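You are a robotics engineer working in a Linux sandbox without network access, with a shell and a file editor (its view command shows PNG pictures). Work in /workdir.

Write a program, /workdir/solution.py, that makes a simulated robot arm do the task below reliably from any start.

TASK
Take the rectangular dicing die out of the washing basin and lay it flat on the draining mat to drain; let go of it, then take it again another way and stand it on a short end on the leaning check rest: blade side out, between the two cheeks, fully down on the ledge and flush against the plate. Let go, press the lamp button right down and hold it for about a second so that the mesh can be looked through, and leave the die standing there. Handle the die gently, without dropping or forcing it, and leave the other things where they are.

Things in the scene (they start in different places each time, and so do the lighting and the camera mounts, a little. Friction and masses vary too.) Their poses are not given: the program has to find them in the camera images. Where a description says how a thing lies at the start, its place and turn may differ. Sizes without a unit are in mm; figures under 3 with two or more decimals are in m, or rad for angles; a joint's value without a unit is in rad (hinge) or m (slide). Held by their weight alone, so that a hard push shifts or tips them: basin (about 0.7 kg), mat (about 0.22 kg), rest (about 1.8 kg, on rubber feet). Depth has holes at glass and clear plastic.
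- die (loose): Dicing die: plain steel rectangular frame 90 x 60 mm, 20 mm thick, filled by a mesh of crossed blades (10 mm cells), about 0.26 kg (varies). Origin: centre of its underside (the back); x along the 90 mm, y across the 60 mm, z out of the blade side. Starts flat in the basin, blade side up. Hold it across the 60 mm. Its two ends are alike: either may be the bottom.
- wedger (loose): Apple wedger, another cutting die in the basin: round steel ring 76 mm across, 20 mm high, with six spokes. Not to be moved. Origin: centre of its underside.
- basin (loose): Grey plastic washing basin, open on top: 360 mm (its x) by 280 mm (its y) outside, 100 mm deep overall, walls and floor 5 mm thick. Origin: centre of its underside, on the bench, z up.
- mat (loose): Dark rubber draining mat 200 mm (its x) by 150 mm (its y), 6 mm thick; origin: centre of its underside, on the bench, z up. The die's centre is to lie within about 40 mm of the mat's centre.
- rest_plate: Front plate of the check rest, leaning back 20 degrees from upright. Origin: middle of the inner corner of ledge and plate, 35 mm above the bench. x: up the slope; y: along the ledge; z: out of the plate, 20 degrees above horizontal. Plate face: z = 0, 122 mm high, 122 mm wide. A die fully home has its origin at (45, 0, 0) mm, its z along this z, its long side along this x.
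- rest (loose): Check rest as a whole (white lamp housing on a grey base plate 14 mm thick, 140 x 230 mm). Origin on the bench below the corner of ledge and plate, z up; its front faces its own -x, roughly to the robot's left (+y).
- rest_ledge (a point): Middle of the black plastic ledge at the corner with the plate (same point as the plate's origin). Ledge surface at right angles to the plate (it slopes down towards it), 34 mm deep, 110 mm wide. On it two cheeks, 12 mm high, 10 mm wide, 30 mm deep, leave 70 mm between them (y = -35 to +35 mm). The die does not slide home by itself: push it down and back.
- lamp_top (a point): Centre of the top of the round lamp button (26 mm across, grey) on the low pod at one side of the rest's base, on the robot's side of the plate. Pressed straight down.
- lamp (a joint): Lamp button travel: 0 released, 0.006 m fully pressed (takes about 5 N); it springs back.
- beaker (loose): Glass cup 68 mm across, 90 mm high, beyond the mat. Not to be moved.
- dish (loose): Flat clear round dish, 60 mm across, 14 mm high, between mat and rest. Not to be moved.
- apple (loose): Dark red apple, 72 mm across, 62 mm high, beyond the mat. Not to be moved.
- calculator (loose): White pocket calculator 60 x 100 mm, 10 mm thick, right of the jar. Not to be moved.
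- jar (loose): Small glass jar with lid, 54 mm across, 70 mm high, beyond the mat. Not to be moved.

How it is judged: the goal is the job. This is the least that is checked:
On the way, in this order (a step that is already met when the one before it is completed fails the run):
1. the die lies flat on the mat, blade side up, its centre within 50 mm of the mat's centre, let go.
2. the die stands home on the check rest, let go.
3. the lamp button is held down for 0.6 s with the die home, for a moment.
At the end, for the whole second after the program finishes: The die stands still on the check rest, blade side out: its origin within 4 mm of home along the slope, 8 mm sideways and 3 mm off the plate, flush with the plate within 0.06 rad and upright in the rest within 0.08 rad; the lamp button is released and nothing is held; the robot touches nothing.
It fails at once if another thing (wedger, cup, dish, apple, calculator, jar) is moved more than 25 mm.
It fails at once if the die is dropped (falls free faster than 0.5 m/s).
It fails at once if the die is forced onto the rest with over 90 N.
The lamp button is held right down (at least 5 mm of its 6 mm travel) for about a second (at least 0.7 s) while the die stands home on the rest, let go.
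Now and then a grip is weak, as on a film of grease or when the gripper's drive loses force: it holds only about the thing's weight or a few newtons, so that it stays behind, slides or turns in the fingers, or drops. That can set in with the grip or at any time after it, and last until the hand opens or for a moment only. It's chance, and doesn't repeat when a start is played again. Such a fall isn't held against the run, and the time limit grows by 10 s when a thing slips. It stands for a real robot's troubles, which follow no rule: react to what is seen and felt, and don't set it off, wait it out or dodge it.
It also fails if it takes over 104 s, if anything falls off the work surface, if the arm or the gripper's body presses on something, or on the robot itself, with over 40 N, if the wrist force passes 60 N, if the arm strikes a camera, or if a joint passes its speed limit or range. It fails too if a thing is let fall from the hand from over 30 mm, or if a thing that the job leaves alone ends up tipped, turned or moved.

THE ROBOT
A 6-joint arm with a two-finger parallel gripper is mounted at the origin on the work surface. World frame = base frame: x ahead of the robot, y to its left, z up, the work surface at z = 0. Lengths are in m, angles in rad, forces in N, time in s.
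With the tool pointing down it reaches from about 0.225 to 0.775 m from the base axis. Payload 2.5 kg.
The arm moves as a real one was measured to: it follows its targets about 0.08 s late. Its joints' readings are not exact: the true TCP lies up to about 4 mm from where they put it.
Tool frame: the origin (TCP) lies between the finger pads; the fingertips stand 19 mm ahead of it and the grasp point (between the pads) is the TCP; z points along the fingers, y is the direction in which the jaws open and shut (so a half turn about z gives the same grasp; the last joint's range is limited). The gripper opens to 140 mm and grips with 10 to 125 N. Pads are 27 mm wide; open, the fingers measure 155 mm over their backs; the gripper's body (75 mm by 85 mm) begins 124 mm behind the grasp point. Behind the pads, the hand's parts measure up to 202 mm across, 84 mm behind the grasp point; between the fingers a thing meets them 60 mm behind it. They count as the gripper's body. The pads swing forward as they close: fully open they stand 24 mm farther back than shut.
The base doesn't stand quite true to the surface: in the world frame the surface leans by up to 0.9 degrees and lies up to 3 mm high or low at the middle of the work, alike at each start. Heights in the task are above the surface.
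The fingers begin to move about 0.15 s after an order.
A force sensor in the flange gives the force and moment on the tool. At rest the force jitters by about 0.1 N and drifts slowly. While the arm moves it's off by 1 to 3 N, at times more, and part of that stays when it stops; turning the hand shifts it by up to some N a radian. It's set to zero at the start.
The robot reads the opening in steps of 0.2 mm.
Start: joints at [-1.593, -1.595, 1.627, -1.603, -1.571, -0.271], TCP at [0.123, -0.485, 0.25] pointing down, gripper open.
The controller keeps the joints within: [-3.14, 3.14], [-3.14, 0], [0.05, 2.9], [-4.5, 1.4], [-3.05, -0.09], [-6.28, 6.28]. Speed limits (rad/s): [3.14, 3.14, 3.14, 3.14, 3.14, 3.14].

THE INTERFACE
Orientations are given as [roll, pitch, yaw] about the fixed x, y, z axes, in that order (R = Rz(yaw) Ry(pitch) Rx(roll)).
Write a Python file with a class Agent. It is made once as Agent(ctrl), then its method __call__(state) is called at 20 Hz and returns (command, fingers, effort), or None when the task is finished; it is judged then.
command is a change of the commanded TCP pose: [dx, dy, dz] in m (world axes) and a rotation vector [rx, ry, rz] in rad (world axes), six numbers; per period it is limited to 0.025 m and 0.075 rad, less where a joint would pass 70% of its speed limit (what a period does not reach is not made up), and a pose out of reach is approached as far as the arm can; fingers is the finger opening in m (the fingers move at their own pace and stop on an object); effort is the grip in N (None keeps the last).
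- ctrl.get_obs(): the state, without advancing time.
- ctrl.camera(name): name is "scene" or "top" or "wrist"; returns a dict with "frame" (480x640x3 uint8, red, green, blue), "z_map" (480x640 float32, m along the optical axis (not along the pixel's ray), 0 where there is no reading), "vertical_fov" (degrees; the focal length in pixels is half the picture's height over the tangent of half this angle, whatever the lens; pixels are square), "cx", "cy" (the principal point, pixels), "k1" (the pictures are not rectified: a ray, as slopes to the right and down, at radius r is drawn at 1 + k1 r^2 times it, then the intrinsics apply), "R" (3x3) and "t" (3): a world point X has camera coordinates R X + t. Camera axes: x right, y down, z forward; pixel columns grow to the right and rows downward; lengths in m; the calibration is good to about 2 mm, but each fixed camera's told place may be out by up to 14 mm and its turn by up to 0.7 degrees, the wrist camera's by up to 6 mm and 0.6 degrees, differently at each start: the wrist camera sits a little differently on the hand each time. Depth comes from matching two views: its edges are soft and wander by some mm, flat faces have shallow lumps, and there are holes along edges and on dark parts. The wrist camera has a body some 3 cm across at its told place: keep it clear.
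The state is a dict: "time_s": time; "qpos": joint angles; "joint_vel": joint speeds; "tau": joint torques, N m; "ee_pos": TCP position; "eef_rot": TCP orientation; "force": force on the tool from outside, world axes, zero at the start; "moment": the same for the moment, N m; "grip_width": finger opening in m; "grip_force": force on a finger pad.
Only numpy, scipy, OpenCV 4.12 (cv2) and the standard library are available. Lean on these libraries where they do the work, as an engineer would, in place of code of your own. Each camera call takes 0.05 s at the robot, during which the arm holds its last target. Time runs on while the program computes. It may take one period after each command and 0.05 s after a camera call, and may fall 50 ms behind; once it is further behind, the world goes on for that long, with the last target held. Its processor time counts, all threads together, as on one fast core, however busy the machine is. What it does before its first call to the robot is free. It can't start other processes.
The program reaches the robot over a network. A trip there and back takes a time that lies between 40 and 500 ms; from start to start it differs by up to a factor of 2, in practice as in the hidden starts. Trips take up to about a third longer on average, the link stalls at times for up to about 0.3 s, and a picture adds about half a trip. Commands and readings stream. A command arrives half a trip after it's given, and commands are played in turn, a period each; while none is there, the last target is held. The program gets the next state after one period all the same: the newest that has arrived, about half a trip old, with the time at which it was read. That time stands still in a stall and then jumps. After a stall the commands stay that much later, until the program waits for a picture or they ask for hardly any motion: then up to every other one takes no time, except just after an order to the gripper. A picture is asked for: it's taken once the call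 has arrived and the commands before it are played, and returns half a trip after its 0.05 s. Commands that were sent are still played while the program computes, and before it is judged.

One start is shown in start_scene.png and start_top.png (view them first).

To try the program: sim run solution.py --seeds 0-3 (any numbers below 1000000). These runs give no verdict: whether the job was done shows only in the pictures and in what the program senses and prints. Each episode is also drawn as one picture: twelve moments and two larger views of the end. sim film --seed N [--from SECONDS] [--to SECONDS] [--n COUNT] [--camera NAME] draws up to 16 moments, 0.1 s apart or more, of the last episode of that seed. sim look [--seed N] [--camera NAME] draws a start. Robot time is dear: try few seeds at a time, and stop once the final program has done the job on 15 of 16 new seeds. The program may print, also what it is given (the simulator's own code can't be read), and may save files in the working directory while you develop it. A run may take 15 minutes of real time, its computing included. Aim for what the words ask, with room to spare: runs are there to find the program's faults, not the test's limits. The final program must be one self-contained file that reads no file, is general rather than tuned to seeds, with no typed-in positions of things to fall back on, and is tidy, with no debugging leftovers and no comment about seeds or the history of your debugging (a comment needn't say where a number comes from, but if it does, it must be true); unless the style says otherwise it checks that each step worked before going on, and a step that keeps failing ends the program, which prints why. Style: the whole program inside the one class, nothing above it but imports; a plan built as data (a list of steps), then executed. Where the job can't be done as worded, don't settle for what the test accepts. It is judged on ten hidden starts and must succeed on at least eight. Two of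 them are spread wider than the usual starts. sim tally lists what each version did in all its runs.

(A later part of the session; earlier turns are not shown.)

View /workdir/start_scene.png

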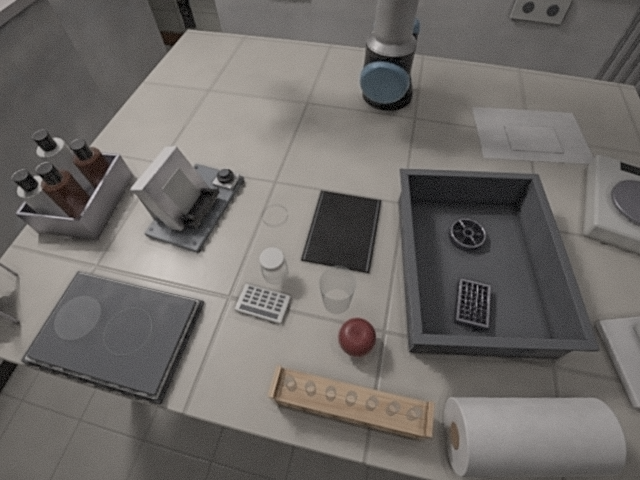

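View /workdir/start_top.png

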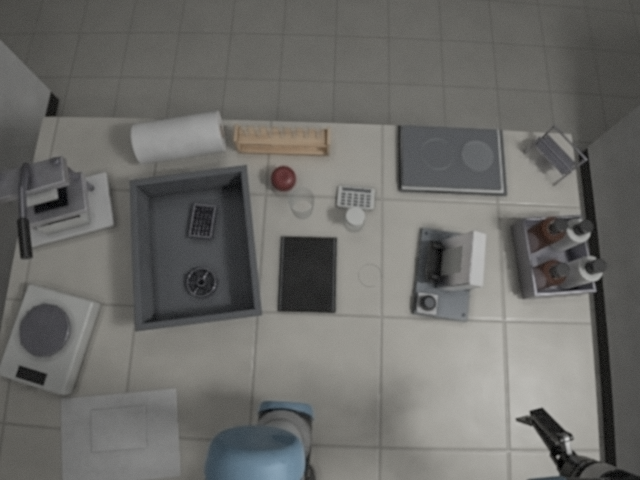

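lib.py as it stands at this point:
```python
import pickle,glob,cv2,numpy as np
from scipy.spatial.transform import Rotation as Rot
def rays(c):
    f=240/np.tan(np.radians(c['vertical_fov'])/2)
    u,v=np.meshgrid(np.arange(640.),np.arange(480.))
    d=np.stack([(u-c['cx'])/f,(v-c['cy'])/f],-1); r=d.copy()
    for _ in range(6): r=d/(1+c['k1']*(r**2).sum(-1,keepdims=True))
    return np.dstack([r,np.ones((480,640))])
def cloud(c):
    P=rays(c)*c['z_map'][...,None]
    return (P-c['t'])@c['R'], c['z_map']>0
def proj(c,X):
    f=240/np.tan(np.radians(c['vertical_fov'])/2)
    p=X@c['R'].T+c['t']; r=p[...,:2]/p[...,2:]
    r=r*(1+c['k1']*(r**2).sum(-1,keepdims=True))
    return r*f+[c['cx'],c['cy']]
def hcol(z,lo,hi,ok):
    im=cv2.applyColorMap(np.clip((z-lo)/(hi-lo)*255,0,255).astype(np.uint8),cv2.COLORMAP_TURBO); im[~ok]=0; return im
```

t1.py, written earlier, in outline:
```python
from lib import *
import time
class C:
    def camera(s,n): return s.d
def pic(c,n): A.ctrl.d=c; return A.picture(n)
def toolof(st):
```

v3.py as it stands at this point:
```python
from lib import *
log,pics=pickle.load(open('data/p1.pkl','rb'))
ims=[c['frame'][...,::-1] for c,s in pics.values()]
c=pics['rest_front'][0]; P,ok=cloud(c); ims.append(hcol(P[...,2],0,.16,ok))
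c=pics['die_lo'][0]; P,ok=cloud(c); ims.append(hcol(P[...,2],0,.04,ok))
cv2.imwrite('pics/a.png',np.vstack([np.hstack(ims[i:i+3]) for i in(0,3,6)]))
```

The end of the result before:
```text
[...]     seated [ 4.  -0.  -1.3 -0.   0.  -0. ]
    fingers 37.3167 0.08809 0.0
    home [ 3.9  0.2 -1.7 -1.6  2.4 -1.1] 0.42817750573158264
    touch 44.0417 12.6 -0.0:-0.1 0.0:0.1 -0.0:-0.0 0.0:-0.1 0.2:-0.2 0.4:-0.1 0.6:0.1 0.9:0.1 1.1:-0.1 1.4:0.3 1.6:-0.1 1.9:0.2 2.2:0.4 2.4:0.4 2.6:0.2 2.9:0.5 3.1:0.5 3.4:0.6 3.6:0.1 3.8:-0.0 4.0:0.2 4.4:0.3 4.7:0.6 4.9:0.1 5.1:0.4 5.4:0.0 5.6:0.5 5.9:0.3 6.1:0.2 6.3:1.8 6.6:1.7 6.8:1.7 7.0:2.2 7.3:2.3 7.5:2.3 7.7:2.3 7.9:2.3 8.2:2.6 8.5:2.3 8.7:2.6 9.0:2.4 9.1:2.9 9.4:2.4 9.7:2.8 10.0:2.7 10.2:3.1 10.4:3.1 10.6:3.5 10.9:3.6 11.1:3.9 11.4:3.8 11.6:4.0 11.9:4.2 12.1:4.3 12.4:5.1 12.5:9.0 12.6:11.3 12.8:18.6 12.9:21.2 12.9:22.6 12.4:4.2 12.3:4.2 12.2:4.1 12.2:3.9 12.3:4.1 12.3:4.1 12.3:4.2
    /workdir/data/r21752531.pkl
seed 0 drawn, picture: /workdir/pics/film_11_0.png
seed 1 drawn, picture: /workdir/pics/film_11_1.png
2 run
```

```bash
cd /workdir; cat > v6.py <<'E'
from lib import *
import sys
log,pics=pickle.load(open(sys.argv[1],'rb'))
ims=[]
for n,c,st,T,fix in pics:
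    if n!='wrist' and len(sys.argv)<3: continue
    im=c['frame'][...,::-1].copy()
    if len(sys.argv)<3: im=cv2.resize(im[100:400,160:560],(640,480),interpolation=cv2.INTER_CUBIC)
    cv2.putText(im,'%.1f'%st['time_s'],(5,25),0,.8,(0,255,255),2); ims.append(im)
while len(ims)%3: ims.append(ims[0]*0)
cv2.imwrite('pics/a.png',np.vstack([np.hstack(ims[i:i+3]) for i in range(0,len(ims),3)]))
E
python3 v6.py data/r21752531.pkl
```

View /workdir/pics/a.png

View /workdir/pics/film_11_1.png

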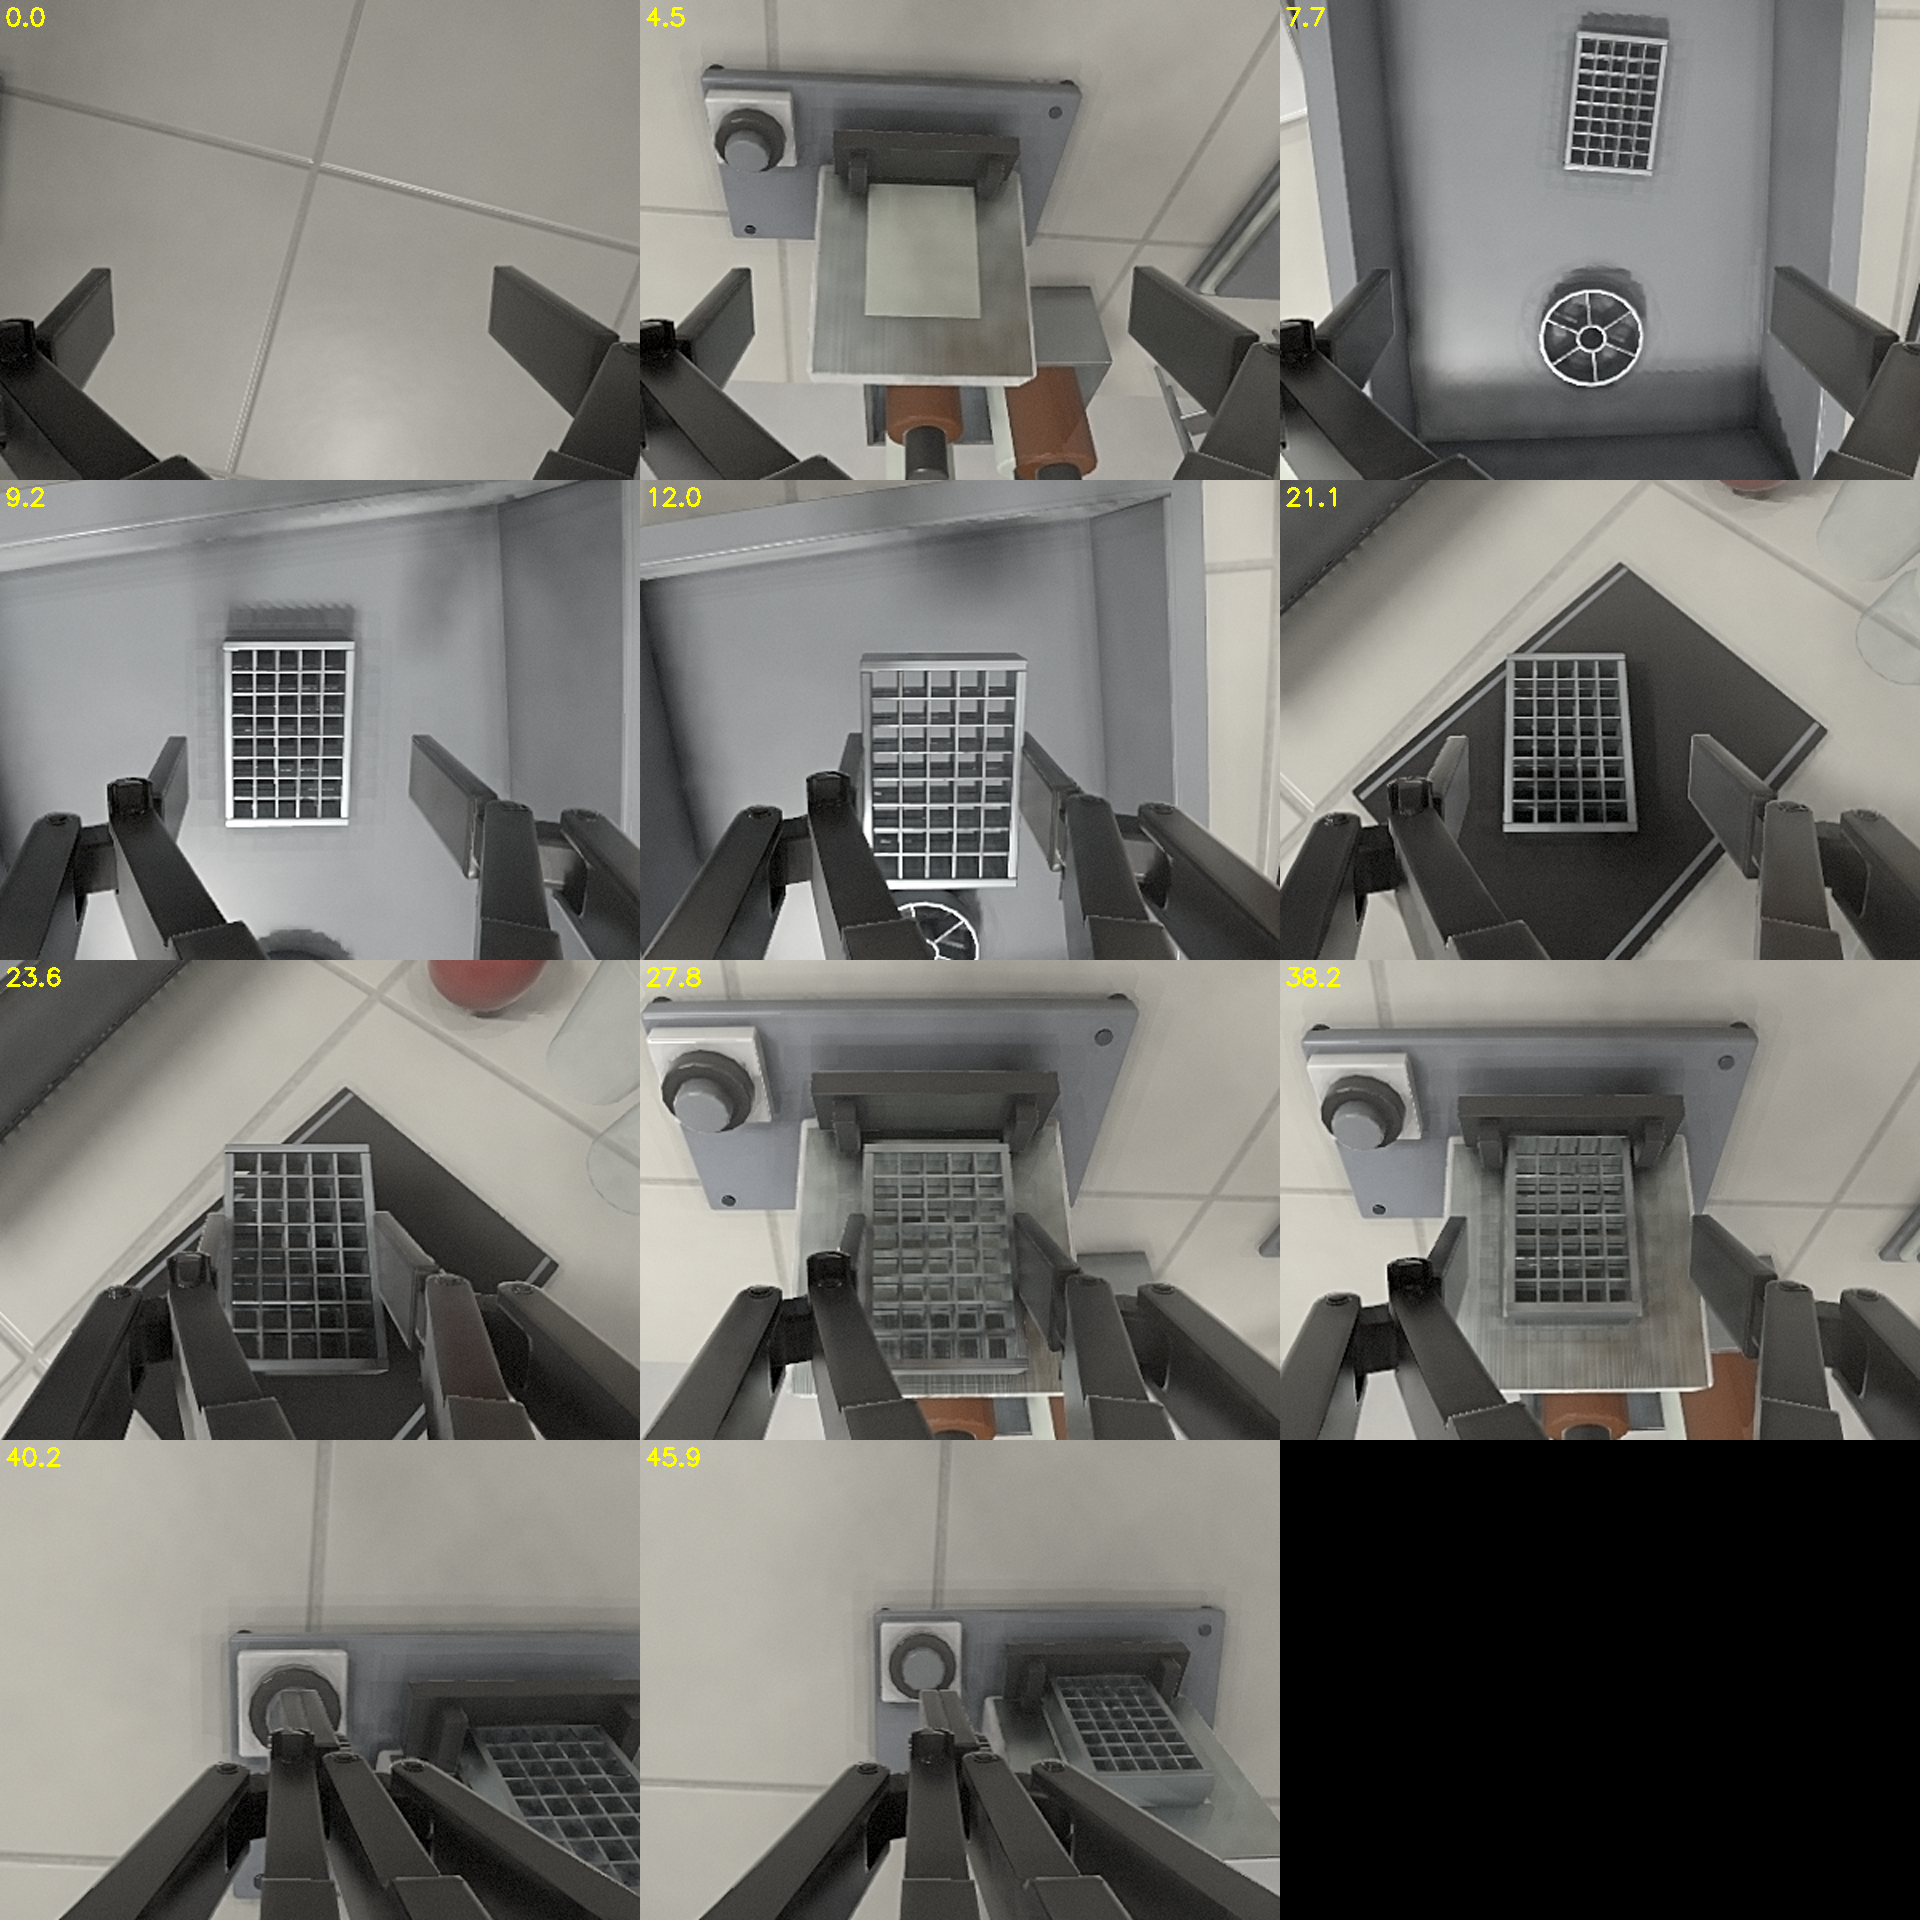

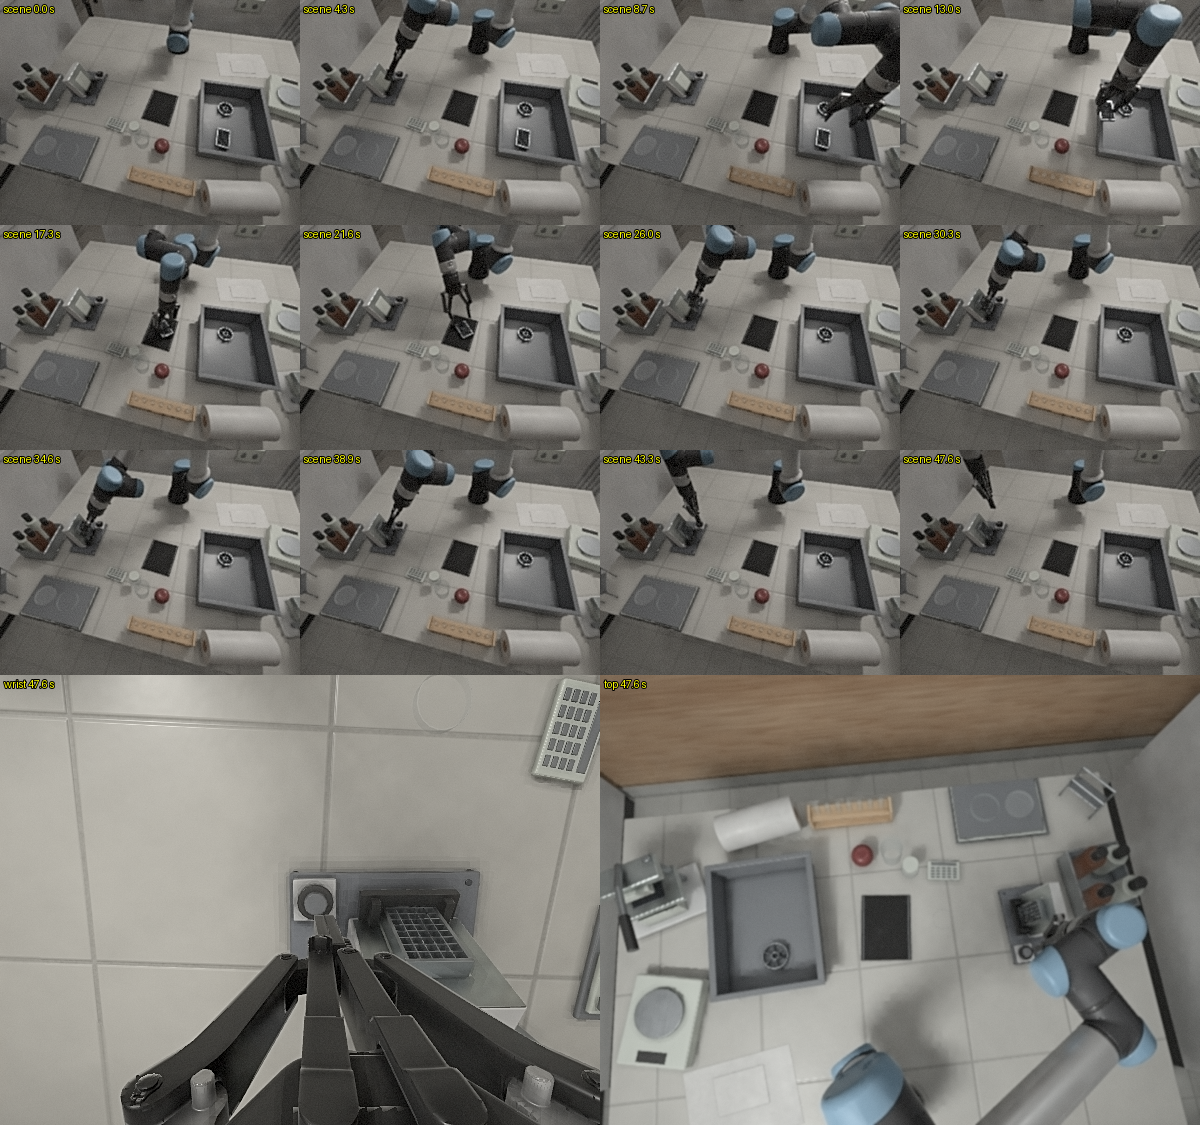

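```bash
cd /workdir; cat > v7.py <<'E'
from t1 import *
F=A.frame; inv=np.linalg.inv
def grip(slant):
    low=(.019-A.pad_setback(.06))*np.cos(slant)+.0135*np.sin(slant)
    return F((-.006*np.sin(slant),0,low-.017),(0,-slant,0))@F(rotvec=(np.pi,0,0))
G=grip(np.radians(35)); G0=grip(0); rows=[]
for f in('data/r21751777.pkl','data/r21752531.pkl'):
    log,pics=pickle.load(open(f,'rb')); W=[p for p in pics if p[0]=='wrist']; r=[]; r2=[]
    for i,g in ((3,F((0,0,.06))@G0),(4,G0),(5,G@F((0,0,-.05))),(6,G),(7,G),(8,G@F((0,0,-.05)))):
        n,c,st,T,fix=W[i]; e=T@inv(g); P,ok=cloud(c); cam=np.eye(4); cam[:3,:3]=c['R'].T; cam[:3,3]=-c['R'].T@c['t']
        Q=A.local(e,A.world(cam@fix@inv(cam),P))
        r.append(cv2.resize(hcol(Q[170:370,260:400,2],-.025,.01,ok[170:370,260:400]),None,fx=2.25,fy=2.25,interpolation=0))
        q=Q[ok&(abs(Q[...,1])<.032)]; im=np.zeros((450,315,3),np.uint8)
        u=(-q[:,2]*4000+100).astype(int); v=(225-q[:,0]*4000).astype(int); m=(u>=0)&(u<315)&(v>=0)&(v<450); im[v[m],u[m]]=255; cv2.rectangle(im,(100,45),(180,405),(0,0,255)); r2.append(im)
    rows+= [np.hstack(r),np.hstack(r2)]
cv2.imwrite('pics/a.png',np.vstack(rows))
for st,t,o in log:
    if 10<st['time_s']<13.5 or 19<st['time_s']<20: print(round(st['time_s'],2),st['force'].round(1),(st['ee_pos']-t[:3]).round(4),round(st['grip_width'],4),round(st['grip_force'],1),abs(st['joint_vel']).max().round(4))
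E
python3 v7.py
```

View /workdir/pics/a.png

```text
10.01 [2.6 6.7 0.7] [ 0.0001 -0.0004  0.0307] 0.0881 0.0 0.3089
10.07 [ 3.   6.6 -0.2] [-0.     -0.0003  0.0223] 0.0881 0.0 0.3074
10.1 [ 3.1  6.6 -0.3] [-0.0001 -0.0003  0.0176] 0.0881 0.0 0.2914
10.16 [2.1 6.  0.1] [-0.0001 -0.0002  0.0103] 0.0881 0.0 0.2418
10.21 [ 2.6  6.1 -0.6] [-0.0002 -0.0001  0.0051] 0.0881 0.0 0.1736
10.23 [ 2.2  6.2 -0.3] [-0.0003 -0.0001  0.0032] 0.0881 0.0 0.1393
10.31 [ 2.5  6.4 -0.7] [-0.0003 -0.0001  0.0002] 0.0881 0.0 0.0395
10.37 [ 2.2  6.5 -0. ] [-0.0002 -0.0001 -0.0002] 0.0881 0.0 0.0125
10.41 [2.3 6.6 0.3] [-0.0001 -0.     -0.0001] 0.0881 0.0 0.0032
10.46 [2.2 6.7 0.2] [-0.     -0.     -0.0001] 0.0881 0.0 0.0041
10.51 [2.6 6.7 0.4] [-0. -0. -0.] 0.0881 0.0 0.0015
10.56 [2.4 6.6 0.2] [-0.  0. -0.] 0.0881 0.0 0.0022
10.59 [2.2 6.7 0.2] [-0.  0. -0.] 0.0881 0.0 0.0012
10.67 [2.3 6.8 0.4] [-0.  0. -0.] 0.0881 0.0 0.0029
10.71 [2.5 6.7 0.1] [-0. -0. -0.] 0.0881 0.0 0.0018
10.76 [ 2.1  6.6 -0. ] [ 0. -0.  0.] 0.08 0.0 0.0031
10.81 [2.2 6.6 0.1] [-0.  0. -0.] 0.0679 0.0 0.0022
10.87 [4.6 7.8 0.6] [0.0004 0.0004 0.0008] 0.0577 52.5 0.0181
10.89 [2.2 7.9 4.8] [0.0004 0.0004 0.0008] 0.0577 53.7 0.0088
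10.95 [2.4 8.1 6.6] [ 0.0004  0.0004 -0.001 ] 0.0577 54.0 0.0029
11.02 [2.3 8.  6.6] [ 0.0004  0.0004 -0.006 ] 0.0577 54.0 0.002
11.06 [2.4 8.  6.4] [ 0.0004  0.0004 -0.0137] 0.0577 54.0 0.002
11.12 [2.3 7.9 6.6] [ 0.0004  0.0004 -0.0236] 0.0577 54.0 0.0011
11.16 [4.4 8.7 1.6] [ 0.0004  0.0003 -0.035 ] 0.0577 53.2 0.0152
11.19 [ 2.9  7.1 -3.2] [ 0.0002  0.0002 -0.0474] 0.0577 52.6 0.0854
11.26 [ 2.5  6.6 -5.5] [-0.0006 -0.0001 -0.0576] 0.0577 52.4 0.2172
11.32 [ 2.3  8.5 -4.7] [-0.0007 -0.0002 -0.0637] 0.0577 52.4 0.3416
11.36 [ 3.   6.9 -5.1] [-0.0006 -0.0002 -0.0691] 0.0577 52.4 0.4176
11.41 [ 2.7  6.7 -5.9] [-0.0005 -0.0001 -0.0703] 0.0577 52.4 0.495
11.47 [ 3.4  6.2 -4.9] [-0.0003 -0.0001 -0.0664] 0.0577 52.4 0.5564
11.5 [ 1.9  6.3 -4.1] [-0.0003 -0.0001 -0.0658] 0.0577 52.4 0.5747
11.57 [ 2.2  6.1 -3.9] [-0.0001 -0.     -0.0537] 0.0577 52.4 0.5852
11.61 [ 1.   6.5 -3.3] [-0.0001 -0.     -0.0452] 0.0577 52.4 0.568
11.67 [ 1.2  5.1 -3. ] [ 0.     0.    -0.031] 0.0577 52.4 0.5204
11.72 [ 2.4  5.3 -1.8] [ 0.0001  0.     -0.0203] 0.0577 52.4 0.4507
11.76 [ 2.8  6.3 -1.7] [ 0.0001  0.     -0.0128] 0.0577 52.4 0.3681
11.82 [ 2.3  6.5 -1.1] [ 0.0002  0.0001 -0.005 ] 0.0577 52.4 0.2261
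11.86 [ 1.9  6.2 -0.9] [ 0.0002  0.0001 -0.0018] 0.0577 52.4 0.1236
11.91 [ 2.4  6.5 -2.4] [ 0.0002  0.0001 -0.0002] 0.0577 52.4 0.0435
11.95 [ 2.4  6.1 -3.2] [ 0.      0.     -0.0001] 0.0577 52.4 0.0176
11.99 [ 2.8  5.8 -3.3] [ 0.0005  0.0015 -0.0003] 0.0577 52.4 0.006
12.32 [ 2.7  6.2 -3.4] [ 0.0021  0.0057 -0.0006] 0.0577 52.4 0.0015
12.38 [ 2.6  6.  -3.5] [ 0.0049  0.0126 -0.0009] 0.0577 52.4 0.0013
12.43 [ 2.5  5.9 -3.3] [ 0.0086  0.0217 -0.0013] 0.0577 52.4 0.0019
12.46 [ 2.7  6.5 -3.2] [ 0.0131  0.0328 -0.0017] 0.0577 52.4 0.0163
12.53 [ 2.7  8.2 -2.8] [ 0.0177  0.0445 -0.0023] 0.0577 52.4 0.1776
12.57 [ 3.2  9.  -2.6] [ 0.0226  0.0566 -0.0028] 0.0577 52.4 0.3339
12.62 [ 3.4  9.  -2.7] [ 0.0268  0.0671 -0.0033] 0.0577 52.4 0.5253
12.68 [ 2.3  8.1 -2.4] [ 0.0292  0.073  -0.0035] 0.0577 52.4 0.7636
12.72 [ 1.9  7.3 -2.2] [ 0.0329  0.0819 -0.0039] 0.0577 52.4 0.9026
12.78 [ 1.8  7.8 -2.9] [ 0.0344  0.0857 -0.004 ] 0.0577 52.4 1.0739
12.82 [ 3.3  8.5 -3. ] [ 0.0382  0.0949 -0.0043] 0.0577 52.4 1.1651
12.87 [ 3.1  8.4 -3.9] [ 0.0396  0.0983 -0.0044] 0.0577 52.4 1.285
12.93 [ 3.4  8.9 -1.5] [ 0.0394  0.0975 -0.0043] 0.0577 52.4 1.4036
12.97 [ 2.7  8.6 -1.7] [ 0.0396  0.098  -0.0043] 0.0577 52.4 1.4879
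13.03 [ 1.   8.7 -1.9] [ 0.0381  0.0941 -0.0041] 0.0577 52.4 1.5606
13.07 [ 1.2  8.8 -2.9] [ 0.0397  0.098  -0.0042] 0.0577 52.4 1.5887
13.12 [ 1.7 10.2 -2. ] [ 0.037   0.0914 -0.0039] 0.0577 52.4 1.6182
13.18 [ 1.  10.  -2.5] [ 0.0338  0.0835 -0.0036] 0.0577 52.4 1.6164
13.22 [ 2.6  8.  -1.9] [ 0.0337  0.0832 -0.0031] 0.0577 52.4 1.5981
13.28 [ 1.4 10.2 -3.2] [0.0283 0.0699 0.0009] 0.0577 52.4 1.535
13.32 [ 1.5 10.2 -3.3] [0.0269 0.0664 0.0075] 0.0577 52.4 1.4828
13.38 [-0.   9.8 -2.9] [0.0216 0.0534 0.0168] 0.0577 52.4 1.3652
13.43 [ 0.1  8.  -3.9] [0.0169 0.0418 0.0278] 0.0577 52.4 1.2365
13.47 [-1.6  7.7 -1.5] [0.0121 0.0296 0.0397] 0.0577 52.4 1.0789
19.02 [-3.5  9.7  3.6] [-0.0002  0.0001  0.    ] 0.0573 60.1 0.0033
19.07 [-3.2  9.6  3.6] [-0.0002  0.0001  0.    ] 0.0573 60.1 0.0017
19.12 [-3.6  9.9  3.5] [-0.0002  0.0001  0.    ] 0.0573 60.2 0.0014
19.16 [-3.4  9.8  3.7] [-0.0002  0.0001  0.    ] 0.0573 60.2 0.0016
19.23 [-3.4  9.6  3.4] [-0.0002  0.0001  0.    ] 0.0573 60.2 0.0018
19.28 [-3.6  9.8  3.6] [-0.0002  0.0001  0.    ] 0.0573 60.2 0.0016
19.33 [-3.6  9.7  3.9] [-0.0002  0.0001  0.    ] 0.0573 60.2 0.0019
19.38 [-3.5  9.7  3.8] [-0.0002  0.0001  0.    ] 0.0573 60.2 0.0018
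19.43 [-3.4  9.8  3.8] [-0.0002  0.0001  0.    ] 0.0573 60.2 0.0026
19.48 [-3.3 10.   3.6] [-0.0002  0.0001  0.    ] 0.0573 60.2 0.0027
19.52 [-0.5  9.3 -2.3] [-0.0002  0.0001 -0.    ] 0.0596 13.7 0.0052
19.58 [-0.6  9.3  0.3] [-0.  0. -0.] 0.0754 0.0 0.0029
19.62 [-0.8  9.2  0.3] [-0. -0.  0.] 0.0856 0.0 0.0018
19.68 [-0.9  9.4 -0.1] [0. 0. 0.] 0.0879 0.0 0.0018
19.72 [-0.9  9.6  0.2] [-0. -0.  0.] 0.0881 0.0 0.0023
19.77 [-0.9  9.4 -0.2] [-0.      0.     -0.0017] 0.0881 0.0 0.0015
19.82 [-0.8  9.4  0.1] [-0.      0.     -0.0062] 0.0881 0.0 0.0012
19.88 [-0.6  9.5  0.1] [-0.     -0.     -0.0127] 0.0881 0.0 0.0025
19.93 [-0.9  9.4  0.3] [-0.   -0.   -0.02] 0.0881 0.0 0.0025
19.98 [-0.8  9.3 -0.1] [-0.      0.     -0.0273] 0.0881 0.0 0.0089
```

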